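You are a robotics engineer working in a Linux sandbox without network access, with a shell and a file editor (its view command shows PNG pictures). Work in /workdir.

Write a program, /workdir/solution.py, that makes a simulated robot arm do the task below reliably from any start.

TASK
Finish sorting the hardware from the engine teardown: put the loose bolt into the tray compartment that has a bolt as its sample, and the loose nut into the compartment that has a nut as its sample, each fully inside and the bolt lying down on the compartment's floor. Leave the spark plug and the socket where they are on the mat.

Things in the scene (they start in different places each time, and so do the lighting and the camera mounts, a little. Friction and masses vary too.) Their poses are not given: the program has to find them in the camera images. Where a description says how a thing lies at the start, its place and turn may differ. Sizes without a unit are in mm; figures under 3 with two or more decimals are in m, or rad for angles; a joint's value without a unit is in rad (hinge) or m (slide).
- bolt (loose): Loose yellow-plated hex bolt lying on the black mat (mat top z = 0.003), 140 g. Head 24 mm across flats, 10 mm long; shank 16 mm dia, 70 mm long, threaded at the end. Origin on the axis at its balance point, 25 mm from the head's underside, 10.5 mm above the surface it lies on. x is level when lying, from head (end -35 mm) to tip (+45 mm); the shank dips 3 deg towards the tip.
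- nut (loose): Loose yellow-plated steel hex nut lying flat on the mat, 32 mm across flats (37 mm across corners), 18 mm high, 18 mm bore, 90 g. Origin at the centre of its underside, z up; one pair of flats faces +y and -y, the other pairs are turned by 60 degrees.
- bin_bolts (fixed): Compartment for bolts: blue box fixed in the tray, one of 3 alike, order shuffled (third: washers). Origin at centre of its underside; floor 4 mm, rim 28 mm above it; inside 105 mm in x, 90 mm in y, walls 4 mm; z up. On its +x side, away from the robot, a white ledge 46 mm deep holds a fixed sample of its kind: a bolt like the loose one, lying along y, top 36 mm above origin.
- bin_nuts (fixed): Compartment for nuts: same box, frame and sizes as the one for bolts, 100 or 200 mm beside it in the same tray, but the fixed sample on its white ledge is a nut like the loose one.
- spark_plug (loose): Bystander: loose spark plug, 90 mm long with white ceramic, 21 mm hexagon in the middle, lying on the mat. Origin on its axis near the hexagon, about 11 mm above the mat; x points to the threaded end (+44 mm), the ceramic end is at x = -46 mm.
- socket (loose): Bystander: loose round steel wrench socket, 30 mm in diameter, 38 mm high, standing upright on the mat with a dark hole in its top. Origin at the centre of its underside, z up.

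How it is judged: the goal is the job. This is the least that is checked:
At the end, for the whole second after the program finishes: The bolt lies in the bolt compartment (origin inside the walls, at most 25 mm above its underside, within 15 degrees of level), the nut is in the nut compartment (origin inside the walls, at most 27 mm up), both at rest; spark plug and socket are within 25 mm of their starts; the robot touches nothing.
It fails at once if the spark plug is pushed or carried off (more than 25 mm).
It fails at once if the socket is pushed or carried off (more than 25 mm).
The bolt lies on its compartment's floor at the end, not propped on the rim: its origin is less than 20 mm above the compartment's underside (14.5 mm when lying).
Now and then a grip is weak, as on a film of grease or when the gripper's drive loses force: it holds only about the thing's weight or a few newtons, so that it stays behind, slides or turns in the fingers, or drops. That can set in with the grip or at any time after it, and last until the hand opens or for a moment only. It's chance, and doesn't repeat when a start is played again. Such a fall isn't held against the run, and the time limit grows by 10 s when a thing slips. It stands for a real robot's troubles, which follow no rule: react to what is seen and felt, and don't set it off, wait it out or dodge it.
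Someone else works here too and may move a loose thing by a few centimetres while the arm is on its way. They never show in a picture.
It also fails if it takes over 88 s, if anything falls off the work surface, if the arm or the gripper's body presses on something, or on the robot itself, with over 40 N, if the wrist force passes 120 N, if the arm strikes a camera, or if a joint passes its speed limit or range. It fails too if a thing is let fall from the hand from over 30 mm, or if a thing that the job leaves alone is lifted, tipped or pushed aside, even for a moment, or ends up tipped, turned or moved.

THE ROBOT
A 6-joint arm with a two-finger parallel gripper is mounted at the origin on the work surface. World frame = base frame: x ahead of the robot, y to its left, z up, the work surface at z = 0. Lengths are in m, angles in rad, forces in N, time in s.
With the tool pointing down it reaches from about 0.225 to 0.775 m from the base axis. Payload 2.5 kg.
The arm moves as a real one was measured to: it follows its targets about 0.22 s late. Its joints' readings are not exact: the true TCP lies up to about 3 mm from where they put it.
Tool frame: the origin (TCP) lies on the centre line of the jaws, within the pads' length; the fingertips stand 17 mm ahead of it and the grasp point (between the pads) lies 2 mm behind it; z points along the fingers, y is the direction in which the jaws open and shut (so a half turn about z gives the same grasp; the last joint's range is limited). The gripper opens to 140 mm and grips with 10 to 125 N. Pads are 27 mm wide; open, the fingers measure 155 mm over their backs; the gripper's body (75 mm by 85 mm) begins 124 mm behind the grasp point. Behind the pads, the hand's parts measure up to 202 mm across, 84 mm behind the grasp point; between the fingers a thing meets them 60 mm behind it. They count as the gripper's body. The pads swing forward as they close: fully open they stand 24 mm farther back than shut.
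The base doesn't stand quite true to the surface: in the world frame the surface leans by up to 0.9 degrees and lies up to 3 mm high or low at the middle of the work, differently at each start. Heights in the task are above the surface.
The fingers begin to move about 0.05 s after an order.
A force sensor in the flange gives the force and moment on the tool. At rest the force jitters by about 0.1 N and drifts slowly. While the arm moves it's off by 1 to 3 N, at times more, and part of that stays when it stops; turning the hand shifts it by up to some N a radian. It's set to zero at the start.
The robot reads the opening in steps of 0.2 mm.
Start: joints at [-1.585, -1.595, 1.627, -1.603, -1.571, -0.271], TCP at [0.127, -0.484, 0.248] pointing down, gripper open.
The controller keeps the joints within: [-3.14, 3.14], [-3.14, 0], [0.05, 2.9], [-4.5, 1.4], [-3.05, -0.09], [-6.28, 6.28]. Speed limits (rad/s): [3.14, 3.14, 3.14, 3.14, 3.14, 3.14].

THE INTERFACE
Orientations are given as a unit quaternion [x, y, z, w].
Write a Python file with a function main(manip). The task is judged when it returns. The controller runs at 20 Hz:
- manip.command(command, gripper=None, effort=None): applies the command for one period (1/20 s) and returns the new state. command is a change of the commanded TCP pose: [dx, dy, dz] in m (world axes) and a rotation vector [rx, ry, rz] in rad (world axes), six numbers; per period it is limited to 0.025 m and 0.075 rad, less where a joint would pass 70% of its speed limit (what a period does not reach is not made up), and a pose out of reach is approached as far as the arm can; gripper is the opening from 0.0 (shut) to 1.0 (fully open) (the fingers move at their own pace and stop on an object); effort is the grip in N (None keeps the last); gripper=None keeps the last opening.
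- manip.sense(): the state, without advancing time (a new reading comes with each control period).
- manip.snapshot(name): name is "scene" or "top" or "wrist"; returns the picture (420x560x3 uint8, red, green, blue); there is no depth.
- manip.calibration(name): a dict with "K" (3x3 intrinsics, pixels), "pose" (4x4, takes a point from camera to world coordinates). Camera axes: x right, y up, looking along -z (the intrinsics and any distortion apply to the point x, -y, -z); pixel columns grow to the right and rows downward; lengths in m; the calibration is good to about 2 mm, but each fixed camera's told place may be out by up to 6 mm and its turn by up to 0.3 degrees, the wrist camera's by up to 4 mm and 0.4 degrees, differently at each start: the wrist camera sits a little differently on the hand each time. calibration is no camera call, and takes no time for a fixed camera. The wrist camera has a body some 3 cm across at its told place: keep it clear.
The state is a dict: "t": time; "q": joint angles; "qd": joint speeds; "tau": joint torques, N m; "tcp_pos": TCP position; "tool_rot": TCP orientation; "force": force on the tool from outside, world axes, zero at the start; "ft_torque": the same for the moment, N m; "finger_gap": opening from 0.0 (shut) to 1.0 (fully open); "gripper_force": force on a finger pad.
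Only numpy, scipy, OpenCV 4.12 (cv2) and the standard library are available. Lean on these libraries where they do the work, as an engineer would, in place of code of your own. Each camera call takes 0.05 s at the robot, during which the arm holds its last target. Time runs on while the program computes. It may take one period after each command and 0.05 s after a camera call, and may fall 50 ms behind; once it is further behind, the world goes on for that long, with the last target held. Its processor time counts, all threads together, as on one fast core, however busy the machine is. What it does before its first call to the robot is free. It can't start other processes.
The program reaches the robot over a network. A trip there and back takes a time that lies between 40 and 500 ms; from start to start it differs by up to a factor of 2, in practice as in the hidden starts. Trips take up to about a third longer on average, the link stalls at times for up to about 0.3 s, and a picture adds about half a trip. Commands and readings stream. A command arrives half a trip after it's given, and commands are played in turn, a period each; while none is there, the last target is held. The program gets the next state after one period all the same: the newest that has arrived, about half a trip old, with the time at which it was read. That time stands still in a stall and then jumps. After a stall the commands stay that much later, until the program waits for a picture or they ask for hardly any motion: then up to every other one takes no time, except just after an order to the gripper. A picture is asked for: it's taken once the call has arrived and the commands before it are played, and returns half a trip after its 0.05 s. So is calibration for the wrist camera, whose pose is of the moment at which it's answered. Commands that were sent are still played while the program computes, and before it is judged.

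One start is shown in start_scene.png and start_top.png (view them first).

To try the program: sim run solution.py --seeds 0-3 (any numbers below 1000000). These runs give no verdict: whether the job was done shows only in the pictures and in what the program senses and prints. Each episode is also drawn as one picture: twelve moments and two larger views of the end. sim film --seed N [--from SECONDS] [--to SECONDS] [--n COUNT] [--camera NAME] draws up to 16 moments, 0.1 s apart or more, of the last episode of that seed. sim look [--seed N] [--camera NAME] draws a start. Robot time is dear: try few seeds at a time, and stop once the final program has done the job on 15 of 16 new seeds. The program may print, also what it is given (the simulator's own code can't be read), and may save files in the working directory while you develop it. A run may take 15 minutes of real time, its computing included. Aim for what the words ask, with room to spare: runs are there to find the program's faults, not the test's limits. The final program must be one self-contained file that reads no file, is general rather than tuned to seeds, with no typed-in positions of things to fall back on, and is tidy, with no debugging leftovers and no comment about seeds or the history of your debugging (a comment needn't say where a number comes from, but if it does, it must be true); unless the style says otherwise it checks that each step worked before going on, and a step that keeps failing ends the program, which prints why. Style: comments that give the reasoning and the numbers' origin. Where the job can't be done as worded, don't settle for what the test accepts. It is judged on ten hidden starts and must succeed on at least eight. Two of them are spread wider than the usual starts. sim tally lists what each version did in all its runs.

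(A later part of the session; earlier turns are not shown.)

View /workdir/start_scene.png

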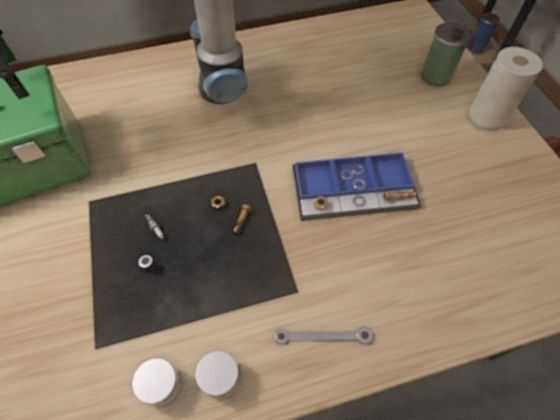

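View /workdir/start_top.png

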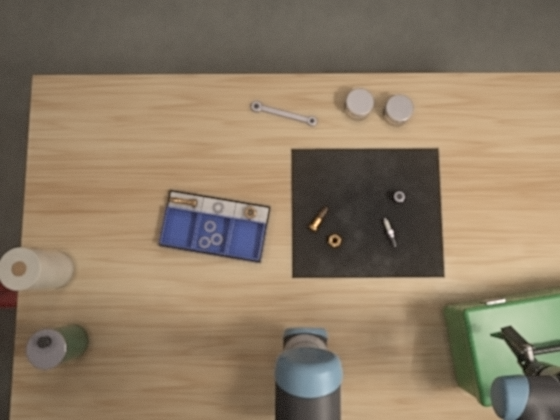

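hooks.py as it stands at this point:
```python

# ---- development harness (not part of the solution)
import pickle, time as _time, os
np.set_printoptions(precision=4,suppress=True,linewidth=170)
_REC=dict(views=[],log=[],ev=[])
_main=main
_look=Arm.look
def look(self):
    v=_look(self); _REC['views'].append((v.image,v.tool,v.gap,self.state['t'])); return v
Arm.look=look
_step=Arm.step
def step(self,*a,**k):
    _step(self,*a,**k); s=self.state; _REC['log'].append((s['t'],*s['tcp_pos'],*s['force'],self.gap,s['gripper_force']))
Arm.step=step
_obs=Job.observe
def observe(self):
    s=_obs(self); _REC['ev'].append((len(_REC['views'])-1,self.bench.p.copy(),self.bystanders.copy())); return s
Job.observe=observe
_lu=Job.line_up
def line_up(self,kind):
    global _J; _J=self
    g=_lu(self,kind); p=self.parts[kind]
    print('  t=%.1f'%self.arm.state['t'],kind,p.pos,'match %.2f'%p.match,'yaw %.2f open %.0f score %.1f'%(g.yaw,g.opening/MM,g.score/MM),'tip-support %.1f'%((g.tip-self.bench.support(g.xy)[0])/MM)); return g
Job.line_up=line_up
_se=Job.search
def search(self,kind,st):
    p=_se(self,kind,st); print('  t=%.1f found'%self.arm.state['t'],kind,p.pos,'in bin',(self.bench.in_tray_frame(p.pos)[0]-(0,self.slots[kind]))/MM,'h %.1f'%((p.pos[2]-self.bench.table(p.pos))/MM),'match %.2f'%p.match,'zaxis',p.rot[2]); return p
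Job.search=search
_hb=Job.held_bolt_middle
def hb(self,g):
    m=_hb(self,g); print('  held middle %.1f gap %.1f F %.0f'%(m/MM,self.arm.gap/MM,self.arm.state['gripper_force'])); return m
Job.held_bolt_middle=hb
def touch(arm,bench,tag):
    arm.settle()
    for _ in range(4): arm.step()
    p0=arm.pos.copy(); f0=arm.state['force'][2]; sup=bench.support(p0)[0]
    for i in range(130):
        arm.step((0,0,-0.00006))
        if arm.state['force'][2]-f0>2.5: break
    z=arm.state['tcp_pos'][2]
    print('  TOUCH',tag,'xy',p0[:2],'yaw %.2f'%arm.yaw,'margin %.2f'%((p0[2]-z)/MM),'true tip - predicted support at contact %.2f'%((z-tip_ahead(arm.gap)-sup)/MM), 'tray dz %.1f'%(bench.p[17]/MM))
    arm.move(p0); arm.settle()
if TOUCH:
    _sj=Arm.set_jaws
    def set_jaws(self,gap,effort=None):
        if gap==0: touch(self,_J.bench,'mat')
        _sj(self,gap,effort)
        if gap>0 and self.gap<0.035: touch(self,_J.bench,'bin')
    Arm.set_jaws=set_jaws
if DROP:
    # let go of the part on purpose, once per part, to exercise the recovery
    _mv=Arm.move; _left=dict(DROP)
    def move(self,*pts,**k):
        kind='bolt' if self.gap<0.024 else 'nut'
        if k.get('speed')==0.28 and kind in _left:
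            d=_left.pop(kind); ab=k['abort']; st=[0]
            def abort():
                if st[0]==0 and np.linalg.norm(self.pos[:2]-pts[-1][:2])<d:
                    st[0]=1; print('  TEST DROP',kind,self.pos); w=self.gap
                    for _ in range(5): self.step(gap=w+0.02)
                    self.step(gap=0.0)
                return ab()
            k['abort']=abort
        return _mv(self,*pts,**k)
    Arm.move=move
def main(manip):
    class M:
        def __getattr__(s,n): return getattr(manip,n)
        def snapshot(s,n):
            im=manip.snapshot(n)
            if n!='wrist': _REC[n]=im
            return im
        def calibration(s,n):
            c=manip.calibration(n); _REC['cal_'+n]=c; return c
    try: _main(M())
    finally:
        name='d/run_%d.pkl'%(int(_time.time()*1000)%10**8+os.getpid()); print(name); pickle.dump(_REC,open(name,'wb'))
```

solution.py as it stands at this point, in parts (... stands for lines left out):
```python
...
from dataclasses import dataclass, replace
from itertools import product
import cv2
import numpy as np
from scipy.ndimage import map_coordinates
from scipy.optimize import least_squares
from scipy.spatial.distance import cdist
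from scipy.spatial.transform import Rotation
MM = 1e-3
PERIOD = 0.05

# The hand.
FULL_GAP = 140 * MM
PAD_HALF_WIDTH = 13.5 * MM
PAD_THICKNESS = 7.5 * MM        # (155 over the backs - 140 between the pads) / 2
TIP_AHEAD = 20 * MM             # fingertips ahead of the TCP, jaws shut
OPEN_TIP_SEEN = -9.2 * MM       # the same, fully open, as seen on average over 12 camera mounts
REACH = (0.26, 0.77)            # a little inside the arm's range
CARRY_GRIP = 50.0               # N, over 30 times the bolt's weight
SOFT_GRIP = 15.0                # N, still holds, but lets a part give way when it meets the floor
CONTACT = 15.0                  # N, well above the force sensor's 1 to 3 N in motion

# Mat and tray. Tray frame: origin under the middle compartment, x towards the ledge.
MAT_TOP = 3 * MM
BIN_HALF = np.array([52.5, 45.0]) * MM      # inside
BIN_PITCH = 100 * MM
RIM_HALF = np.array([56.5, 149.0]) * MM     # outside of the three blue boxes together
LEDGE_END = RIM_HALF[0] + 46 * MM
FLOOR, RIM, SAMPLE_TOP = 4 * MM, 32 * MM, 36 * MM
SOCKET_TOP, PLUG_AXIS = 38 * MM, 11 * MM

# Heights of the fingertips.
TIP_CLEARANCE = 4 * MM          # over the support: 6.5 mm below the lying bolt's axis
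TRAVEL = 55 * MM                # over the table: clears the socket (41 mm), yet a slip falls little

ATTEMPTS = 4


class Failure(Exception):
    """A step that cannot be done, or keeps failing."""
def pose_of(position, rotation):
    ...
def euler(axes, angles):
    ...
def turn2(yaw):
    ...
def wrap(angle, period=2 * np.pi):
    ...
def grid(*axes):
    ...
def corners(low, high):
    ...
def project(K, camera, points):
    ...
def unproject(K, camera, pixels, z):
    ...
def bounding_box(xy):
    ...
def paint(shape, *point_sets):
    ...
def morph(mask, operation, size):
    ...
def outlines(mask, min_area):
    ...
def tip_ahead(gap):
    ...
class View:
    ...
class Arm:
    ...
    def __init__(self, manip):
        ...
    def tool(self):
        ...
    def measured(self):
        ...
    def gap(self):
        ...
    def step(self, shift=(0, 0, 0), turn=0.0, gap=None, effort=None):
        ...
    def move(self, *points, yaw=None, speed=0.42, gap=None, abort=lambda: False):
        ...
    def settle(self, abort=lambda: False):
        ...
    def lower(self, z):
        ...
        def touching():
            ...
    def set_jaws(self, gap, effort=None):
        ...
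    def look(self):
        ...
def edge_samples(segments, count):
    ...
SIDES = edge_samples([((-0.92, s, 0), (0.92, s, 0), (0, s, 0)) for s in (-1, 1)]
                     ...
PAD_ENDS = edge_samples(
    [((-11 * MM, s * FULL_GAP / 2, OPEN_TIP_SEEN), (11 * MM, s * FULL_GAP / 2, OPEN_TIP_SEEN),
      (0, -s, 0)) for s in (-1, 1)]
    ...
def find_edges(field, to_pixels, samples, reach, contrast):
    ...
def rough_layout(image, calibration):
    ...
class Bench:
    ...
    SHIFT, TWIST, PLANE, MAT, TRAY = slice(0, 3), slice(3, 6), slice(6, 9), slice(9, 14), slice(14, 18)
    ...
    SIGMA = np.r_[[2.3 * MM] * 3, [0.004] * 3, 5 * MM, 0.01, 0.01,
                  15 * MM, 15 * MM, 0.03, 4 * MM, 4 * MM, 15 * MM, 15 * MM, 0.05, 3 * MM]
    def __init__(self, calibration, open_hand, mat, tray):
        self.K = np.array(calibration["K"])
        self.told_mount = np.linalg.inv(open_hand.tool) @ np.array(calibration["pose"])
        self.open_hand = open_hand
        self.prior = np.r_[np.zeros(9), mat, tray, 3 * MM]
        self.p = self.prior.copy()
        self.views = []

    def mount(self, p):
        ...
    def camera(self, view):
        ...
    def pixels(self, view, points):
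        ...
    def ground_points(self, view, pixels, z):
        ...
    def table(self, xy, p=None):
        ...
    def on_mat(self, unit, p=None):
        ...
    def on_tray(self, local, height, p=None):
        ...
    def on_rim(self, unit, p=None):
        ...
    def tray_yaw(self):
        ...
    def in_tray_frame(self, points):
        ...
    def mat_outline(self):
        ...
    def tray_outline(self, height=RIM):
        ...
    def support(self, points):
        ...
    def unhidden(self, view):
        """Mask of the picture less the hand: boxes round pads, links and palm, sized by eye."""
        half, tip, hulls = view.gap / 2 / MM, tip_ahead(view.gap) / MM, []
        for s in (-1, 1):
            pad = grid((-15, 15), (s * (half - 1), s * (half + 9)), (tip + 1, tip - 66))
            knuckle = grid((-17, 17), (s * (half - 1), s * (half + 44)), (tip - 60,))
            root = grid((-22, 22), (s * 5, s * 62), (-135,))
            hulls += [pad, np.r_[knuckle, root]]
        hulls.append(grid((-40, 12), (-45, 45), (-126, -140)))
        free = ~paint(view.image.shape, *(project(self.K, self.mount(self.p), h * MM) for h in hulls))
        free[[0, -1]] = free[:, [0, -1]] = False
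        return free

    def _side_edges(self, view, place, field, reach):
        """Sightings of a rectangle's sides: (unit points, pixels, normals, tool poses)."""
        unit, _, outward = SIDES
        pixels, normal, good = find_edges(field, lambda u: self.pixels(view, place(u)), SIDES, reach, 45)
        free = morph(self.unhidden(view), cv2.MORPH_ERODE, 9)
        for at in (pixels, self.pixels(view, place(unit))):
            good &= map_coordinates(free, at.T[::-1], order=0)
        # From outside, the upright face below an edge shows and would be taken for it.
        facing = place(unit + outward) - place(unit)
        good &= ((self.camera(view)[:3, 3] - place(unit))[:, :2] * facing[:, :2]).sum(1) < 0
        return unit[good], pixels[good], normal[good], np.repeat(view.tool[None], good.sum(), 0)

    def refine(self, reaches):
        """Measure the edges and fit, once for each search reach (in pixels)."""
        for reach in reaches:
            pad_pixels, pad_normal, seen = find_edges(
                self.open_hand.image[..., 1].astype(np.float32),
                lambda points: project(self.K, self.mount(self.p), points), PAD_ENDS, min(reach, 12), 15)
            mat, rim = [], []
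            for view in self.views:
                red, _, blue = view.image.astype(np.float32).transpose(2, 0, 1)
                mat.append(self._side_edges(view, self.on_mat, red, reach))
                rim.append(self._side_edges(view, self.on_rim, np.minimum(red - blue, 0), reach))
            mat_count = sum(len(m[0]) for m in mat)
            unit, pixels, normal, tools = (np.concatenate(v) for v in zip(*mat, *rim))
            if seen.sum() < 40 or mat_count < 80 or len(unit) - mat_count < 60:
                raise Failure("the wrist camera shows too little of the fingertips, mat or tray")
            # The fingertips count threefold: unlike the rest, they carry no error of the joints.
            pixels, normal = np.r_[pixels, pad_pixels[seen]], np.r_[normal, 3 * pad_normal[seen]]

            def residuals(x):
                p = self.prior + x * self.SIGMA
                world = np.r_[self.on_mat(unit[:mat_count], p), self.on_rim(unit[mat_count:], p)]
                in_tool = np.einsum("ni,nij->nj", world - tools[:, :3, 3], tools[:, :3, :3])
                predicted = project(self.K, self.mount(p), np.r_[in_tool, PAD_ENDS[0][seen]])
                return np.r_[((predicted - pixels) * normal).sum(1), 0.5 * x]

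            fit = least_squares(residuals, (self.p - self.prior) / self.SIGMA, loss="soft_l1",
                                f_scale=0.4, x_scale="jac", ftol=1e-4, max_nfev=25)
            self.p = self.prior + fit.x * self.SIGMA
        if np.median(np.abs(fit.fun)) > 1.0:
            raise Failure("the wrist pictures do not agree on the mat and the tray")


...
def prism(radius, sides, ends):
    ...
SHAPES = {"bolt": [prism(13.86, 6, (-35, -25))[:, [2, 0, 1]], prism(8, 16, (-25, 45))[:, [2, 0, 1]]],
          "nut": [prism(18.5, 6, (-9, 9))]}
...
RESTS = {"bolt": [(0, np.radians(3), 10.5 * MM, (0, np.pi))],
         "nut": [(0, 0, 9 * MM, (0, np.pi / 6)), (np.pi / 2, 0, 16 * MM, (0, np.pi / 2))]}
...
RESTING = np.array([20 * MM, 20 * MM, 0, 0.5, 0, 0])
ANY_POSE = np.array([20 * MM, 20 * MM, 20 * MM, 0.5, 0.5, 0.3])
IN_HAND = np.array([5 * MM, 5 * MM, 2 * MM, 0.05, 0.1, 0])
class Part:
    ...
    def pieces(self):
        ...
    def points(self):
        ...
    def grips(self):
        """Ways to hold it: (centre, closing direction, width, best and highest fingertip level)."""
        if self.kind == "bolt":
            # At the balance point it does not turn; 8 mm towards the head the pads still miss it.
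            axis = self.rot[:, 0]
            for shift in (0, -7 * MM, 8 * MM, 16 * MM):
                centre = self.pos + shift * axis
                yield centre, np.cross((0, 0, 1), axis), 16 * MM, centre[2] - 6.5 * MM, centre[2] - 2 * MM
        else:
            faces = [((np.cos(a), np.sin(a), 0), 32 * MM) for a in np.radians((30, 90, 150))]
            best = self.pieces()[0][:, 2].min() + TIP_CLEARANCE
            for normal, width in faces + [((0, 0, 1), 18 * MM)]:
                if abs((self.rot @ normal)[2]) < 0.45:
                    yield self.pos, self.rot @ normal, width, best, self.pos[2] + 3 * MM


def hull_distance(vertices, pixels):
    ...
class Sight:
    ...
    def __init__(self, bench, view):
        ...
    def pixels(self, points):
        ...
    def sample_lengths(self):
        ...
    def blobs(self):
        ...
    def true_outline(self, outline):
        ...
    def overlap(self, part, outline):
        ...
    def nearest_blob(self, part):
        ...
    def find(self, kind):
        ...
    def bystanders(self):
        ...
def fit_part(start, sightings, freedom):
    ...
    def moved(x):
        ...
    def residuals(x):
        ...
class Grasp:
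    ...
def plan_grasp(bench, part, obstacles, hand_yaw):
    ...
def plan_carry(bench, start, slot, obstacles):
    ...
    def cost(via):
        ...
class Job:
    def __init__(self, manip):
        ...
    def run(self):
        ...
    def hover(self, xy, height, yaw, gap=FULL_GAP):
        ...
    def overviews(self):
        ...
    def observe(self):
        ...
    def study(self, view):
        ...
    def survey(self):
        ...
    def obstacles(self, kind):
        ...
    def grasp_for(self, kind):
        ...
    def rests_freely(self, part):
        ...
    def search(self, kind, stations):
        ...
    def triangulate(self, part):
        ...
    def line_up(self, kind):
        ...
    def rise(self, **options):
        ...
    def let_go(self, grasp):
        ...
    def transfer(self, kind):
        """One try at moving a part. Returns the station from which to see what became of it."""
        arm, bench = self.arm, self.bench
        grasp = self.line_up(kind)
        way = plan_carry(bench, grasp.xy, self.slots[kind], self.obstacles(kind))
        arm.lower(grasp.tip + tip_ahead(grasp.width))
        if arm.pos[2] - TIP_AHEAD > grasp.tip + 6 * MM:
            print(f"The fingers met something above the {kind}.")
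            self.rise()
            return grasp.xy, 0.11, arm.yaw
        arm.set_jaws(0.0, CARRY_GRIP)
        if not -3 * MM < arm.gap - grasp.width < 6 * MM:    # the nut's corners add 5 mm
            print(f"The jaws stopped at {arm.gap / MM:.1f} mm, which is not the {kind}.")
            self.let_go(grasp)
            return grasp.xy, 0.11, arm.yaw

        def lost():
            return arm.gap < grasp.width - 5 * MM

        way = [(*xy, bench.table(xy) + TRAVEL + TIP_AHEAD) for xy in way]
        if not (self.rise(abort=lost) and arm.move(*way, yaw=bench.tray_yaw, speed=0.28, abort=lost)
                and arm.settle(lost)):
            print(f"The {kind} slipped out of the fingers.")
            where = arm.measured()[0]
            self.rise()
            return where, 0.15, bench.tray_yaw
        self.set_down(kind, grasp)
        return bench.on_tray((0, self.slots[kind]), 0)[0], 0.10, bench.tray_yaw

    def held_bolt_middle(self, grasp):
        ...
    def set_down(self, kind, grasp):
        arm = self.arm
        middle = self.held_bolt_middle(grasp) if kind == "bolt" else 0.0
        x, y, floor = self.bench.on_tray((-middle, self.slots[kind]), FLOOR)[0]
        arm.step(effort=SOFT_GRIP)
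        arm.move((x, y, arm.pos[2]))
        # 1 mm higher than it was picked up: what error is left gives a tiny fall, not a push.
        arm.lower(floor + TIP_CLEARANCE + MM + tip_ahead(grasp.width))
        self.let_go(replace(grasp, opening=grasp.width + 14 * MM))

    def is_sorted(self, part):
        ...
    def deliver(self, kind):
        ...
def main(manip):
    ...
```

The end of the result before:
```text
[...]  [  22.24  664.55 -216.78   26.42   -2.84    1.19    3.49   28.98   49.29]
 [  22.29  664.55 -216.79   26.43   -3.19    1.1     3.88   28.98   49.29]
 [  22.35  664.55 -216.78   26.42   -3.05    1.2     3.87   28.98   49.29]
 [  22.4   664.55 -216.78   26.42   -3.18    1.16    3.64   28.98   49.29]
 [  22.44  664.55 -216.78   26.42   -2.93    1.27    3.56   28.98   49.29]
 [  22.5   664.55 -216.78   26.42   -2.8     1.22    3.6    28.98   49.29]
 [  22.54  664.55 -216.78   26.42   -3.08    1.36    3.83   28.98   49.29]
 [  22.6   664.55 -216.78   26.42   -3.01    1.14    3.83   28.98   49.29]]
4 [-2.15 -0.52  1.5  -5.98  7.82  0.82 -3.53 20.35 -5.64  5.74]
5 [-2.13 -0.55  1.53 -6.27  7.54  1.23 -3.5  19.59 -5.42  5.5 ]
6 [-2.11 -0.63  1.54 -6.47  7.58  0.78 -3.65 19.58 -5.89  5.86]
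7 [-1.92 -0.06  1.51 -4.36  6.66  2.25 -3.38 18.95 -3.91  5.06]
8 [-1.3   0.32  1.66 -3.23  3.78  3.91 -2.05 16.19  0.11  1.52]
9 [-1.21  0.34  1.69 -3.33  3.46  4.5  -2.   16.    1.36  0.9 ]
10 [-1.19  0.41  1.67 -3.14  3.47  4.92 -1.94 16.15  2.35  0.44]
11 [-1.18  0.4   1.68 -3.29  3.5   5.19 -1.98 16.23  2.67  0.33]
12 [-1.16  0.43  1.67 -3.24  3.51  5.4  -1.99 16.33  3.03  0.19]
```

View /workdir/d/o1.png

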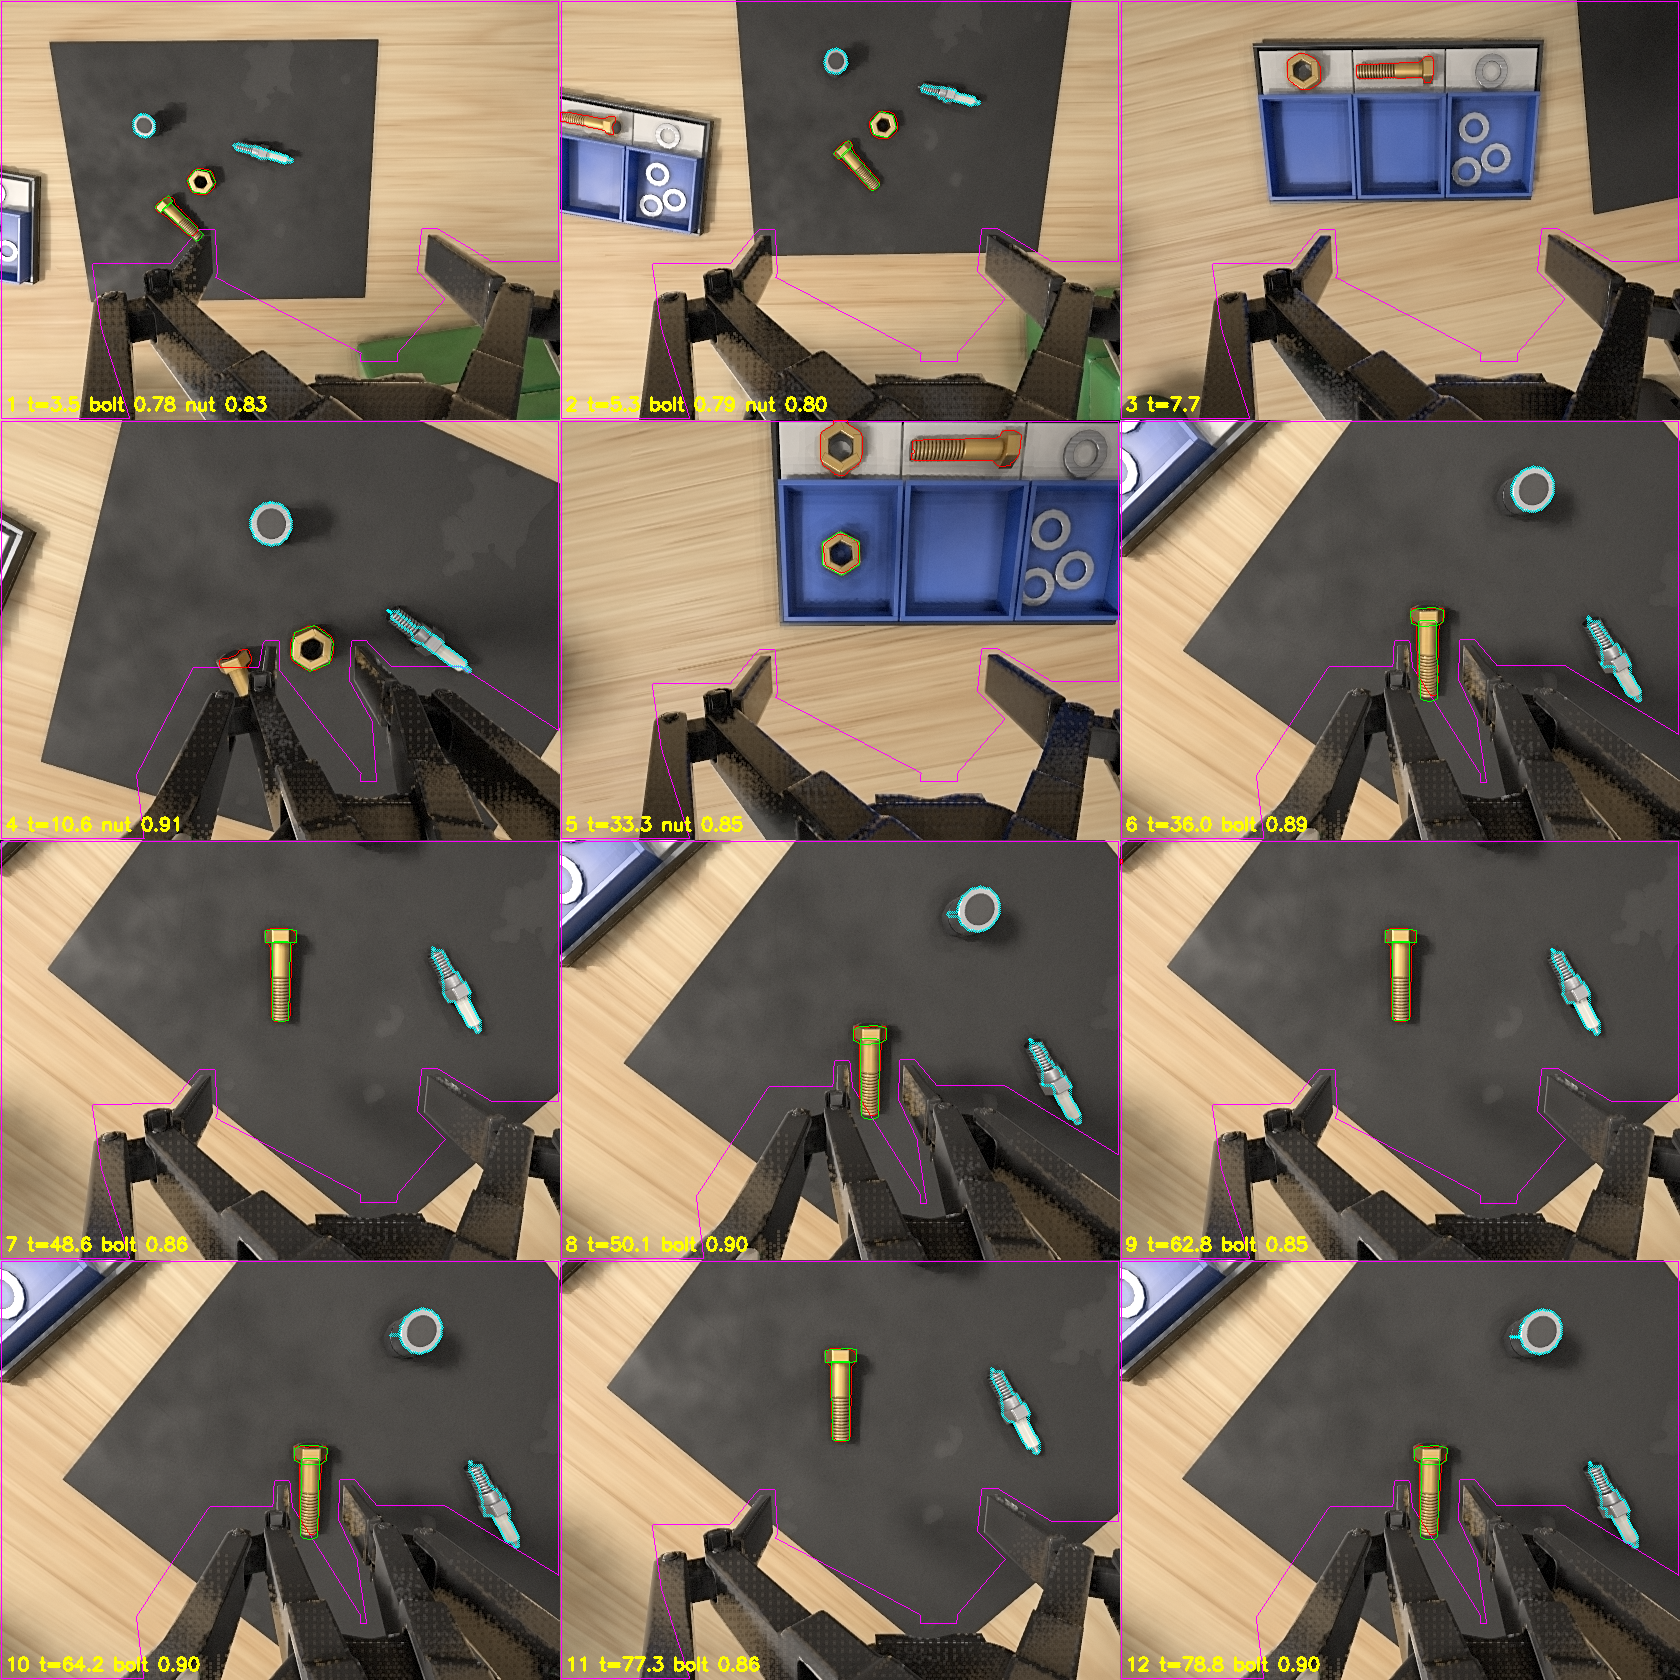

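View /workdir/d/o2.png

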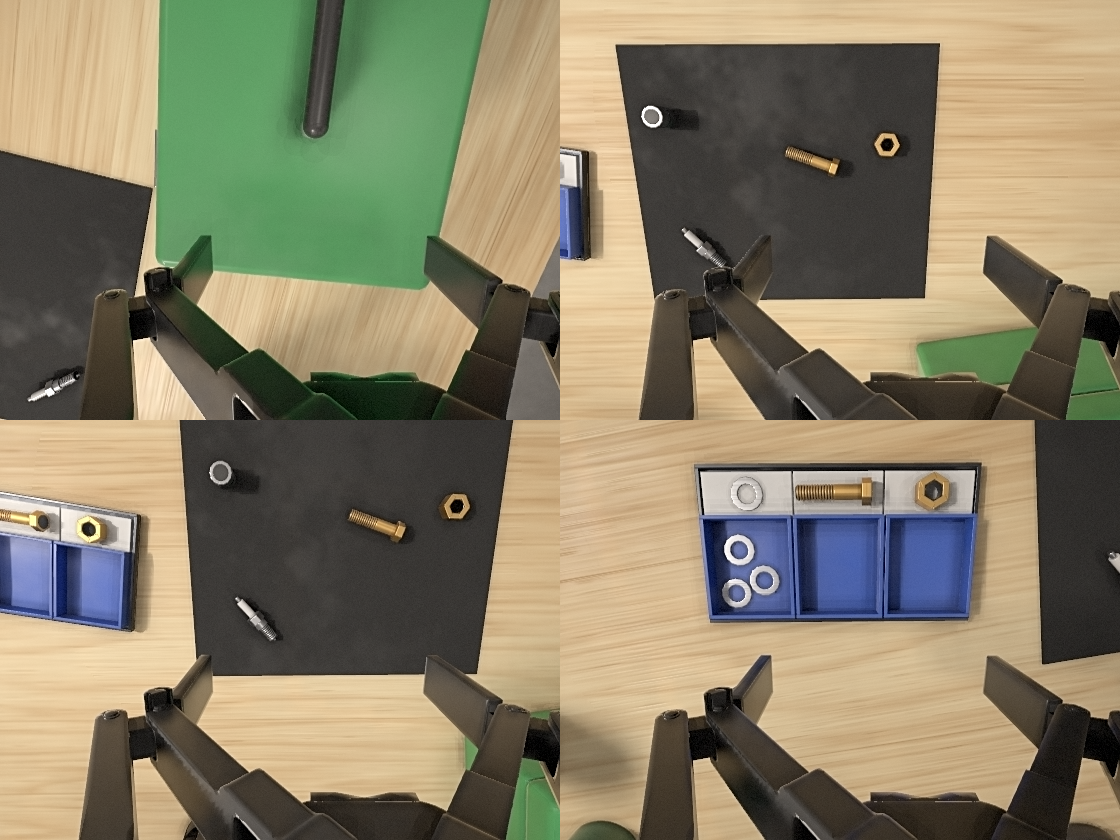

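```bash
cd /workdir; cat > t2.py <<'E'
import solution
from solution import *
import pickle,sys
np.set_printoptions(precision=2,suppress=True,linewidth=170)
R=pickle.load(open('d/run_20092199.pkl','rb'))
V=[View(*v[:3]) for v in R['views']]
b=Bench(R['cal_wrist'],V[0],*rough_layout(R['top'],R['cal_top']));b.views=V[1:4]
fe=solution.find_edges
def f(*a):
    r=fe(*a);print(len(r[2]),r[2].sum(),end=' | ');return r
solution.find_edges=f
se=Bench._side_edges
def g(*a):
    r=se(*a);print('->',len(r[0]),end=' ; ');return r
Bench._side_edges=g
for r in(22,12,6,3):
    b.refine([r]);print('\n',b.p*1e3)
E
python3 t2.py
```

```text
80 80 | 160 150 | -> 129 ; 160 26 | -> 0 ; 160 114 | -> 101 ; 160 36 | -> 19 ; 160 62 | -> 7 ; 160 38 | -> 38 ; 
Traceback (most recent call last):
  File "/workdir/t2.py", line 17, in <module>
    b.refine([r]);print('\n',b.p*1e3)
    ~~~~~~~~^^^^^
  File "/workdir/solution.py", line 408, in refine
    raise Failure("the wrist camera shows too little of the fingertips, mat or tray")
solution.Failure: the wrist camera shows too little of the fingertips, mat or tray
```

```bash
cd /workdir; python3 - <<'E'
import pickle,numpy as np
np.set_printoptions(linewidth=200)
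R=pickle.load(open('d/run_20092199.pkl','rb'));im=R['views'][3][0].astype(int)
print(im[194:210,270].T);print(im[150,138:152].T);print(im[88:101,200].T);print(im[150,408:422].T)
im=R['views'][2][0].astype(int);print(im[248:262,330].T)
E
python3 - <<'E'
s=open('/workdir/solution.py').read()
def rep(a,b):
    global s
    assert s.count(a)==1,a
    s=s.replace(a,b)
rep("SIDES, reach, 45)","SIDES, reach, 20)")
rep("""                rim.append(self._side_edges(view, self.on_rim, np.minimum(red - blue, 0), reach))
""","""                # Clipping hides the samples' edges from a wide search, but shifts the rim's a little.
                not_blue = np.minimum(red - blue, 0) if reach > 6 else red - blue
                rim.append(self._side_edges(view, self.on_rim, not_blue, reach))
""")
rep("TIP_AHEAD = 20 * MM ","TIP_AHEAD = 17 * MM ")
rep("arm.step(effort=SOFT_GRIP)","arm.step(gap=0.0, effort=SOFT_GRIP)")
rep("if not -3 * MM < arm.gap - grasp.width < 6 * MM:    # the nut's corners add 5 mm","# Measured: at this grip the fingers give 3 to 4 mm. The nut's corners would add 5 mm.\n        if not -6 * MM < arm.gap - grasp.width < 4 * MM:")
rep("grasp.width - 5 * MM","grasp.width - 8 * MM")
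rep("""            root = grid((-22, 22), (s * 5, s * 62), (-135,))
            hulls += [pad, np.r_[knuckle, root]]""","""            root = np.r_[grid((-22, 14), (s * 9,), (-135,)), grid((-22, 22), (s * 80,), (-135,))]
            hulls += [pad, np.r_[knuckle, root]]""")
open('/workdir/solution.py','w').write(s)
E
cat > truth.py <<'E'
def touch(arm,bench,tag,start):
    x,y,_=arm.pos; sup=bench.support(arm.pos)[0]
    arm.lower(sup+start+tip_ahead(arm.gap))
    for _ in range(4): arm.step()
    p0=arm.pos.copy(); f0=arm.state['force'][2]
    for i in range(220):
        arm.step((0,0,-0.00007))
        if arm.state['force'][2]-f0>2.5: break
    z=arm.state['tcp_pos'][2]
    _REC.setdefault('touch',[]).append((tag,len(_REC['views']),arm.state['tcp_pos'].copy(),arm.gap,arm.yaw))
    print('  TOUCH',tag,i,'xy',p0[:2],'yaw %.2f'%arm.yaw,'true - predicted %.2f'%((z-tip_ahead(arm.gap)-sup)/MM), 'tray dz %.1f'%(bench.p[17]/MM))
    arm.move(p0+(0,0,.06),speed=.2)
def run(self):
    self.survey();arm,b=self.arm,self.bench
    for kind in('nut','bolt'):
        self.line_up(kind); arm.settle(); touch(arm,b,'mat',.006)
    for kind in('nut','bolt'):
        p=b.on_tray((0,self.slots[kind]),0)[0]
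        arm.move((p[0],p[1],b.table(p)+TRAVEL+TIP_AHEAD),yaw=b.tray_yaw,gap=.03);self.observe();touch(arm,b,'bin',.008)
Job.run=run
E
cd /workdir; . mk.sh; mk 0 {}; cat truth.py >> dev.py; sim run dev.py --seeds 2-7
```

```text
[[ 62  85  88  89  28  39  44  84 165 172 176 191 195 200 197 195]
 [ 80 104 105 103  37  41  39  72 147 151 153 167 171 176 173 170]
 [140 164 160 149  68  56  39  60 125 121 119 131 134 139 135 132]]
[[202 201 200 198 194 186 139 129 131 104   7  12  10  11]
 [176 176 176 175 175 173 133 131 139 115  20  26  24  25]
 [140 141 142 146 156 168 146 161 180 163  70  76  74  72]]
[[182 195 190 197 177 176 166 112 104 107  64  28  41]
 [177 190 184 192 173 175 168 118 115 121  78  43  55]
 [170 183 178 188 173 183 188 151 159 172 132  96 107]]
[[ 53 111  87  88  85 102 115 116 123 125 128 129 128 134]
 [ 73 130 103  99  89  98 105 102 106 107 109 110 108 114]
 [140 194 160 144 117 107  98  84  83  81  83  83  81  86]]
[[ 68  65  64  64  61  62  56 202 225 226 233 227 229 229]
 [ 65  62  61  61  57  55  45 187 207 205 211 205 206 205]
 [ 62  59  58  57  50  44  28 162 174 168 170 163 164 163]]
seed 2: ran (51.48 s, 0.44 s of it while the program computed)
  peaks (forces smoothed over 0.04 s; joint_speed as a share of its limit): {'wrist_N': 13.44, 'joint_speed': 0.6}; upsets: ['bolt was moved 19 mm at 10.8 s']
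  printed:
      t=12.9 nut [ 0.5906 -0.3567  0.0095] match 0.90 yaw 0.33 open 56 score 29.7 tip-support 4.1
      TOUCH mat 103 xy [ 0.5906 -0.3567] yaw 0.33 true - predicted -0.34 tray dz 5.8
      t=23.9 bolt [ 0.5837 -0.2588  0.0117] match 0.91 yaw 1.24 open 40 score 29.7 tip-support 4.2
      TOUCH mat 102 xy [ 0.5837 -0.2588] yaw 1.24 true - predicted -0.34 tray dz 3.5
      TOUCH bin 89 xy [0.4819 0.1709] yaw -0.16 true - predicted 2.51 tray dz 4.4
      TOUCH bin 71 xy [0.498  0.2694] yaw -0.16 true - predicted 3.75 tray dz 2.1
    d/run_20302882.pkl
seed 3: ran (51.4 s, 0.55 s of it while the program computed)
  peaks (forces smoothed over 0.04 s; joint_speed as a share of its limit): {'wrist_N': 12.64, 'joint_speed': 0.61}; upsets: ['bolt was moved 25 mm at 2.9 s']
  printed:
      t=12.1 nut [ 0.6663 -0.2165  0.0142] match 0.94 yaw -0.21 open 56 score 28.6 tip-support 5.0
      TOUCH mat 125 xy [ 0.6663 -0.2165] yaw -0.21 true - predicted -1.99 tray dz 3.9
      t=24.9 bolt [ 0.5257 -0.2081  0.0109] match 0.89 yaw 1.33 open 40 score 28.5 tip-support 5.1
      TOUCH mat 89 xy [ 0.5257 -0.2081] yaw 1.33 true - predicted 0.46 tray dz 3.7
      TOUCH bin 76 xy [0.4324 0.231 ] yaw 0.04 true - predicted 3.36 tray dz 3.5
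      TOUCH bin 82 xy [0.4353 0.1303] yaw 0.04 true - predicted 2.91 tray dz 3.5
    d/run_20300601.pkl
seed 4: ran (49.06 s, 0.42 s of it while the program computed)
  peaks (forces smoothed over 0.04 s; joint_speed as a share of its limit): {'wrist_N': 15.49, 'joint_speed': 0.34}
  printed:
      t=12.7 nut [ 0.4444 -0.0413  0.0156] match 0.88 yaw -0.68 open 56 score 29.4 tip-support 4.3
      TOUCH mat 67 xy [ 0.4444 -0.0413] yaw -0.68 true - predicted 2.04 tray dz 5.3
      t=21.6 bolt [ 0.4989 -0.2005  0.0183] match 0.90 yaw -0.52 open 40 score 29.6 tip-support 4.3
      TOUCH mat 86 xy [ 0.4989 -0.2005] yaw -0.52 true - predicted 0.73 tray dz 5.9
      TOUCH bin 97 xy [0.4704 0.2489] yaw -0.16 true - predicted 1.88 tray dz 6.7
      TOUCH bin 75 xy [0.5024 0.446 ] yaw -0.16 true - predicted 3.48 tray dz 7.0
    d/run_20302135.pkl
seed 5: ran (52.8 s, 0.43 s of it while the program computed)
  peaks (forces smoothed over 0.04 s; joint_speed as a share of its limit): {'wrist_N': 9.14, 'joint_speed': 0.36}
  printed:
      t=14.7 nut [ 0.5771 -0.2739  0.0088] match 0.90 yaw 0.58 open 56 score 29.3 tip-support 4.3
      TOUCH mat 97 xy [ 0.5771 -0.2739] yaw 0.58 true - predicted -0.05 tray dz 4.3
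      t=25.1 bolt [ 0.5998 -0.1227  0.0118] match 0.89 yaw 0.35 open 40 score 29.4 tip-support 4.4
      TOUCH mat 93 xy [ 0.5998 -0.1227] yaw 0.35 true - predicted 0.21 tray dz 2.2
      TOUCH bin 88 xy [0.5183 0.46  ] yaw -0.08 true - predicted 2.57 tray dz 2.2
      TOUCH bin 79 xy [0.5102 0.3605] yaw -0.08 true - predicted 3.18 tray dz 1.8
    d/run_20304609.pkl
seed 6: ran (47.73 s, 0.32 s of it while the program computed)
  peaks (forces smoothed over 0.04 s; joint_speed as a share of its limit): {'wrist_N': 11.96, 'joint_speed': 0.37}
  printed:
      t=12.2 nut [ 0.4003 -0.2133  0.0158] match 0.92 yaw 0.15 open 56 score 29.3 tip-support 4.2
      TOUCH mat 81 xy [ 0.4003 -0.2133] yaw 0.15 true - predicted 0.94 tray dz 2.8
      t=22.1 bolt [ 0.6765 -0.0167  0.0157] match 0.88 yaw 0.28 open 40 score 29.6 tip-support 4.3
      TOUCH mat 92 xy [ 0.6765 -0.0167] yaw 0.28 true - predicted 0.24 tray dz 1.8
      TOUCH bin 87 xy [0.5874 0.2377] yaw -0.05 true - predicted 2.61 tray dz 2.3
      TOUCH bin 75 xy [0.5923 0.3372] yaw -0.05 true - predicted 3.40 tray dz 1.2
    d/run_20351048.pkl
seed 7: ran (46.53 s, 0.42 s of it while the program computed)
  peaks (forces smoothed over 0.04 s; joint_speed as a share of its limit): {'wrist_N': 13.18, 'joint_speed': 0.6}
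  printed:
      t=11.7 nut [ 0.5713 -0.2234  0.011 ] match 0.93 yaw -0.24 open 56 score 29.3 tip-support 4.4
      TOUCH mat 78 xy [ 0.5713 -0.2234] yaw -0.24 true - predicted 1.21 tray dz 6.6
      t=21.6 bolt [ 0.5034 -0.0994  0.0133] match 0.88 yaw 1.08 open 40 score 29.5 tip-support 4.3
      TOUCH mat 82 xy [ 0.5034 -0.0994] yaw 1.08 true - predicted 0.88 tray dz 4.2
      TOUCH bin 71 xy [0.4217 0.2309] yaw -0.10 true - predicted 3.66 tray dz 3.0
      TOUCH bin 76 xy [0.4112 0.1314] yaw -0.10 true - predicted 3.29 tray dz 3.3
    d/run_20348934.pkl
seed 2 drawn, picture: /workdir/pics/film_24_2.png
seed 3 drawn, picture: /workdir/pics/film_24_3.png
seed 4 drawn, picture: /workdir/pics/film_24_4.png
seed 5 drawn, picture: /workdir/pics/film_24_5.png
seed 6 drawn, picture: /workdir/pics/film_24_6.png
seed 7 drawn, picture: /workdir/pics/film_24_7.png
6 run
```

```bash
cd /workdir; cat > tune.py <<'E'
import pickle,glob,numpy as np,sys
np.set_printoptions(precision=1,suppress=True,linewidth=200)
src=open('solution.py').read().replace("32 * MM, 36 * MM","28 * MM, 36 * MM").replace("mat, tray, 3 * MM]","mat, tray, 7 * MM]")
Rs=[pickle.load(open(f,'rb')) for f in sorted(glob.glob('d/run_203*.pkl'))]
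for w,pw in((.5,3),(1.5,3),(3,3),(3,6),(6,6)):
    G={'__name__':'solution'};import solution
    exec(src.replace("0.5 * x]","%f * x]"%w).replace("3 * pad_normal","%f * pad_normal"%pw),G)
    E={'mat':[],'bin':[]}
    for R in Rs:
        V=[G['View'](*v[:3]) for v in R['views']]
        b=G['Bench'](R['cal_wrist'],V[0],*G['rough_layout'](R['top'],R['cal_top']));b.views=V[1:4];b.refine([22,12,6,3])
        for tag,n,p,gap,yaw in R['touch']:
            b.views=V[1:n];b.refine([4]);E[tag].append((p[2]-G['tip_ahead'](gap)-b.support(p)[0])*1e3)
    print(w,pw,[(np.array(e),round(np.mean(e),2),round(np.std(e),2)) for e in E.values()])
E
OMP_NUM_THREADS=1 python3 tune.py
```

```text
0.5 3 [(array([-2. ,  0.5,  2. ,  0.7, -0.3, -0.3, -0.1,  0.2,  1.2,  0.9,  0.9,  0.2]), np.float64(0.32), np.float64(0.96)), (array([-0.6, -1.1, -2.1, -0.5, -1.5, -0.3, -1.4, -0.8, -0.3, -0.7, -1.4, -0.6]), np.float64(-0.95), np.float64(0.53))]
1.5 3 [(array([ 1. ,  0.3,  1.8,  0.7,  0. , -0.3, -0.2,  0.3,  1.2,  0.8,  1. ,  0.3]), np.float64(0.57), np.float64(0.59)), (array([-0.6, -0.7, -2. , -0.5, -1.5, -0.3, -1.4, -0.8, -0.3, -0.7, -1.4, -0.6]), np.float64(-0.9), np.float64(0.51))]
3 3 [(array([ 1. , -0. ,  1.7,  0.8,  0. , -0.4, -0.4,  0.3,  1.1,  0.8,  1.1,  0.6]), np.float64(0.54), np.float64(0.62)), (array([-0.6, -0.8, -1.8, -0.5, -1.4, -0.3, -1.3, -0.8, -0.3, -0.7, -1.4, -0.6]), np.float64(-0.88), np.float64(0.47))]
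3 6 [(array([ 1.1, -0.2,  1.8,  0.8,  0. , -0.4, -0.4,  0.2,  1.1,  0.9,  1.1,  0.6]), np.float64(0.55), np.float64(0.67)), (array([-0.5, -0.9, -1.9, -0.6, -1.5, -0.3, -1.3, -0.8, -0.3, -0.9, -1.4, -0.6]), np.float64(-0.92), np.float64(0.49))]
6 6 [(array([ 0.8, -0.4,  1.8,  1. , -0. , -0.4, -0.6,  0.2,  0.8,  0.7,  1.1,  0.8]), np.float64(0.48), np.float64(0.71)), (array([-0.5, -1. , -1.6, -0.6, -1.4, -0.3, -1.2, -0.8, -0.3, -0.8, -1.5, -0.6]), np.float64(-0.87), np.float64(0.43))]
```

```bash
cd /workdir; cat > rep.py <<'E'
s=open('/workdir/solution.py').read()
def rep(a,b):
    global s
    assert s.count(a)==1,a
    s=s.replace(a,b)
def save(): open('/workdir/solution.py','w').write(s)
E
python3 - <<'E'
from rep import *
rep("4 * MM, 32 * MM, 36 * MM","4 * MM, 28 * MM, 36 * MM     # over the boxes' undersides")
rep("mat, tray, 3 * MM]","mat, tray, 7 * MM]      # the boxes' height, as measured on average")
rep("""                return np.r_[((predicted - pixels) * normal).sum(1), 0.5 * x]""","""                # With this weight on the priors, heights agreed with a slow touch to within 2 mm.
                return np.r_[((predicted - pixels) * normal).sum(1), 1.5 * x]""")
rep("TIP_CLEARANCE = 4 * MM          # over the support: 6.5 mm below the lying bolt's axis","TIP_CLEARANCE = 4.5 * MM        # over the support: 6 mm below the lying bolt's axis")
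rep("TRAVEL = 55 * MM                # over the table: clears the socket (41 mm), yet a slip falls little","TRAVEL = 56 * MM                # over the table: clears socket and samples, yet a slip falls little")
rep("centre[2] - 6.5 * MM","centre[2] - 6 * MM")
rep("""        # 1 mm higher than it was picked up: what error is left gives a tiny fall, not a push.
        arm.lower(floor + TIP_CLEARANCE + MM + tip_ahead(grasp.width))
""","""        # As far over the floor as the fingertips were over the part's underside. A part picked up
        # askew hangs lower than that limit, and the floor levels it in the soft grip.
        hang = np.clip(grasp.tip - self.parts[kind].points()[:, 2].min(), TIP_CLEARANCE, 10 * MM)
        arm.lower(floor + hang + tip_ahead(grasp.width))
""")
save()
E
. mk.sh; mk 0 {}; sim run dev.py --seeds 10-17
```

```text
seed 10: ran (40.31 s, 0.79 s of it while the program computed)
  peaks (forces smoothed over 0.04 s; joint_speed as a share of its limit): {'wrist_N': 5.49, 'joint_speed': 0.34}
  printed:
      t=10.6 bolt [ 0.5097 -0.0903  0.0145] match 0.89 yaw -0.08 open 40 score 29.8 tip-support 4.6
      held middle -8.1 gap 12.7 F 44
      t=24.0 found bolt [0.5313 0.2492 0.0135] in bin [6.6053 0.4178] h 11.0 match 0.69 zaxis [-0.1181 -0.0356  0.9924]
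    The bolt is in its compartment at 24.0 s.
      t=27.6 nut [ 0.5766 -0.3006  0.0128] match 0.89 yaw 0.26 open 56 score 29.4 tip-support 4.8
      t=38.9 found nut [0.5121 0.1502 0.0221] in bin [0.9924 0.1311] h 18.4 match 0.82 zaxis [0. 0. 1.]
    The nut is in its compartment at 38.9 s.
    Done: the bolt and the nut were each seen lying in their compartment.
    d/run_20457409.pkl
seed 11: ran (44.28 s, 0.9 s of it while the program computed)
  peaks (forces smoothed over 0.04 s; joint_speed as a share of its limit): {'wrist_N': 5.57, 'joint_speed': 0.34}
  printed:
      t=12.2 bolt [ 0.4362 -0.1978  0.0124] match 0.88 yaw -1.08 open 40 score 29.6 tip-support 4.7
      held middle -4.9 gap 12.4 F 49
      t=27.0 found bolt [0.4996 0.2313 0.006 ] in bin [ 6.9479 -0.0842] h 11.6 match 0.67 zaxis [-0.1138  0.328   0.9378]
    The bolt is in its compartment at 27.0 s.
      t=30.3 nut [ 0.673  -0.155   0.0123] match 0.92 yaw -0.02 open 56 score 29.1 tip-support 5.1
      t=42.8 found nut [0.5297 0.4291 0.015 ] in bin [ 0.1962 -0.2271] h 22.3 match 0.82 zaxis [0. 0. 1.]
    The nut is in its compartment at 42.8 s.
    Done: the bolt and the nut were each seen lying in their compartment.
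    d/run_20453967.pkl
seed 12: ran (30.22 s, 0.55 s of it while the program computed)
  peaks (forces smoothed over 0.04 s; joint_speed as a share of its limit): {'wrist_N': 3.74, 'joint_speed': 0.31}
  printed:
      t=11.8 bolt [ 0.5485 -0.3273  0.0188] match 0.88 yaw -0.45 open 40 score 29.3 tip-support 4.9
      held middle -6.0 gap 12.4 F 49
      t=28.7 found bolt [0.5697 0.3685 0.0108] in bin [ 8.6656 -0.4375] h 10.5 match 0.66 zaxis [-0.1487 -0.0123  0.9888]
    The bolt is in its compartment at 28.7 s.
    Stopped: there is no room for the fingers beside the nut.
    d/run_20437282.pkl
seed 13: ran (32.09 s, 0.72 s of it while the program computed)
  peaks (forces smoothed over 0.04 s; joint_speed as a share of its limit): {'wrist_N': 4.27, 'joint_speed': 0.31}; upsets: ['bolt was moved 32 mm at 5.7 s']
  printed:
      t=11.4 bolt [ 0.514  -0.077   0.0138] match 0.87 yaw 0.19 open 40 score 29.8 tip-support 4.6
      held middle -6.8 gap 12.4 F 49
    Stopped: the bolt is nowhere to be seen.
    d/run_20443263.pkl
seed 14: ran (57.59 s, 2.59 s of it while the program computed)
  peaks (forces smoothed over 0.04 s; joint_speed as a share of its limit): {'wrist_N': 16.01, 'joint_speed': 0.26}
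  printed:
      t=11.4 bolt [ 0.5344 -0.33    0.0171] match 0.89 yaw 0.18 open 40 score 29.3 tip-support 5.0
      held middle -10.6 gap 12.4 F 49
      t=26.3 found bolt [0.5916 0.2663 0.0154] in bin [10.3079 -0.4505] h 15.2 match 0.61 zaxis [ 0.3558 -0.0204  0.9343]
    The bolt is not in place yet.
      t=32.1 found bolt [0.5912 0.2662 0.0149] in bin [ 9.9908 -0.3839] h 14.5 match 0.59 zaxis [ 0.4451 -0.3399  0.8285]
      t=38.0 found bolt [0.5916 0.2661 0.0148] in bin [10.4599 -0.4147] h 14.4 match 0.61 zaxis [ 0.3615 -0.0724  0.9295]
      t=44.1 found bolt [0.5917 0.2663 0.0148] in bin [10.5348 -0.2313] h 14.3 match 0.63 zaxis [0.4307 0.6338 0.6425]
      t=50.0 found bolt [0.5914 0.2661 0.0144] in bin [10.2855 -0.3247] h 13.8 match 0.61 zaxis [0.4056 0.6449 0.6477]
      t=56.0 found bolt [0.5918 0.2662 0.0149] in bin [10.6738 -0.3442] h 14.4 match 0.62 zaxis [0.4587 0.6243 0.6323]
    Stopped: the bolt is never where it was last seen.
    d/run_20502720.pkl
seed 15: ran (48.94 s, 1.45 s of it while the program computed)
  peaks (forces smoothed over 0.04 s; joint_speed as a share of its limit): {'wrist_N': 17.63, 'joint_speed': 0.34}
  printed:
      t=12.6 bolt [ 0.6213 -0.0855  0.0085] match 0.92 yaw -0.49 open 40 score 29.7 tip-support 4.7
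      held middle -14.2 gap 12.6 F 49
      t=28.1 found bolt [0.5095 0.3374 0.0165] in bin [14.8276 -0.0888] h 16.9 match 0.61 zaxis [0.4018 0.3661 0.8394]
    The bolt is not in place yet.
      t=34.6 found bolt [0.5096 0.3371 0.0184] in bin [15.0541 -0.2649] h 18.5 match 0.60 zaxis [0.1622 0.3835 0.9092]
    Stopped: the bolt is nowhere to be seen.
    d/run_20497023.pkl
seed 16: ran (61.88 s, 2.68 s of it while the program computed)
  peaks (forces smoothed over 0.04 s; joint_speed as a share of its limit): {'wrist_N': 18.61, 'joint_speed': 0.29}; upsets: ['bolt was moved 20 mm at 9.8 s']
  printed:
      t=13.0 bolt [ 0.6451 -0.2656  0.0194] match 0.77 yaw -0.16 open 40 score 29.3 tip-support 5.0
      held middle -11.4 gap 12.4 F 49
      t=29.2 found bolt [0.604  0.4009 0.0213] in bin [11.6913 -0.6339] h 22.3 match 0.61 zaxis [0.2496 0.3735 0.8934]
    The bolt is not in place yet.
      t=35.4 found bolt [0.6032 0.4008 0.0206] in bin [10.9988 -0.6457] h 20.3 match 0.63 zaxis [0.2824 0.3667 0.8864]
      t=41.5 found bolt [0.6036 0.4009 0.0207] in bin [11.3726 -0.5288] h 20.0 match 0.62 zaxis [0.2852 0.3765 0.8814]
      t=47.7 found bolt [0.6037 0.4008 0.0214] in bin [11.5767 -0.5496] h 20.4 match 0.61 zaxis [0.2635 0.3788 0.8872]
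      t=54.0 found bolt [0.6035 0.4007 0.0203] in bin [11.3707 -0.6955] h 18.9 match 0.62 zaxis [0.2642 0.369  0.8911]
      t=60.3 found bolt [0.6042 0.4008 0.022 ] in bin [12.1235 -0.504 ] h 20.4 match 0.62 zaxis [0.1605 0.3809 0.9106]
    Stopped: the bolt is never where it was last seen.
    d/run_20524321.pkl
seed 17: ran (43.98 s, 0.69 s of it while the program computed)
  peaks (forces smoothed over 0.04 s; joint_speed as a share of its limit): {'wrist_N': 6.26, 'joint_speed': 0.28}
  printed:
      t=12.1 bolt [ 0.4192 -0.1907  0.0121] match 0.89 yaw -0.10 open 40 score 29.4 tip-support 4.9
      held middle -4.9 gap 12.4 F 49
      t=26.7 found bolt [0.5779 0.1239 0.0147] in bin [9.0758 0.2562] h 11.5 match 0.68 zaxis [-0.1471  0.0098  0.9891]
    The bolt is in its compartment at 26.7 s.
      t=29.8 nut [ 0.6087 -0.1972  0.0123] match 0.91 yaw -0.38 open 56 score 29.4 tip-support 4.8
      t=42.5 found nut [0.5792 0.3234 0.025 ] in bin [ 0.5283 -0.5162] h 21.2 match 0.82 zaxis [0. 0. 1.]
    The nut is in its compartment at 42.5 s.
    Done: the bolt and the nut were each seen lying in their compartment.
    d/run_20508720.pkl
seed 10 drawn, picture: /workdir/pics/film_32_10.png
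seed 11 drawn, picture: /workdir/pics/film_32_11.png
seed 12 drawn, picture: /workdir/pics/film_32_12.png
seed 13 drawn, picture: /workdir/pics/film_32_13.png
seed 14 drawn, picture: /workdir/pics/film_32_14.png
seed 15 drawn, picture: /workdir/pics/film_32_15.png
seed 16 drawn, picture: /workdir/pics/film_32_16.png
seed 17 drawn, picture: /workdir/pics/film_32_17.png
8 run
```

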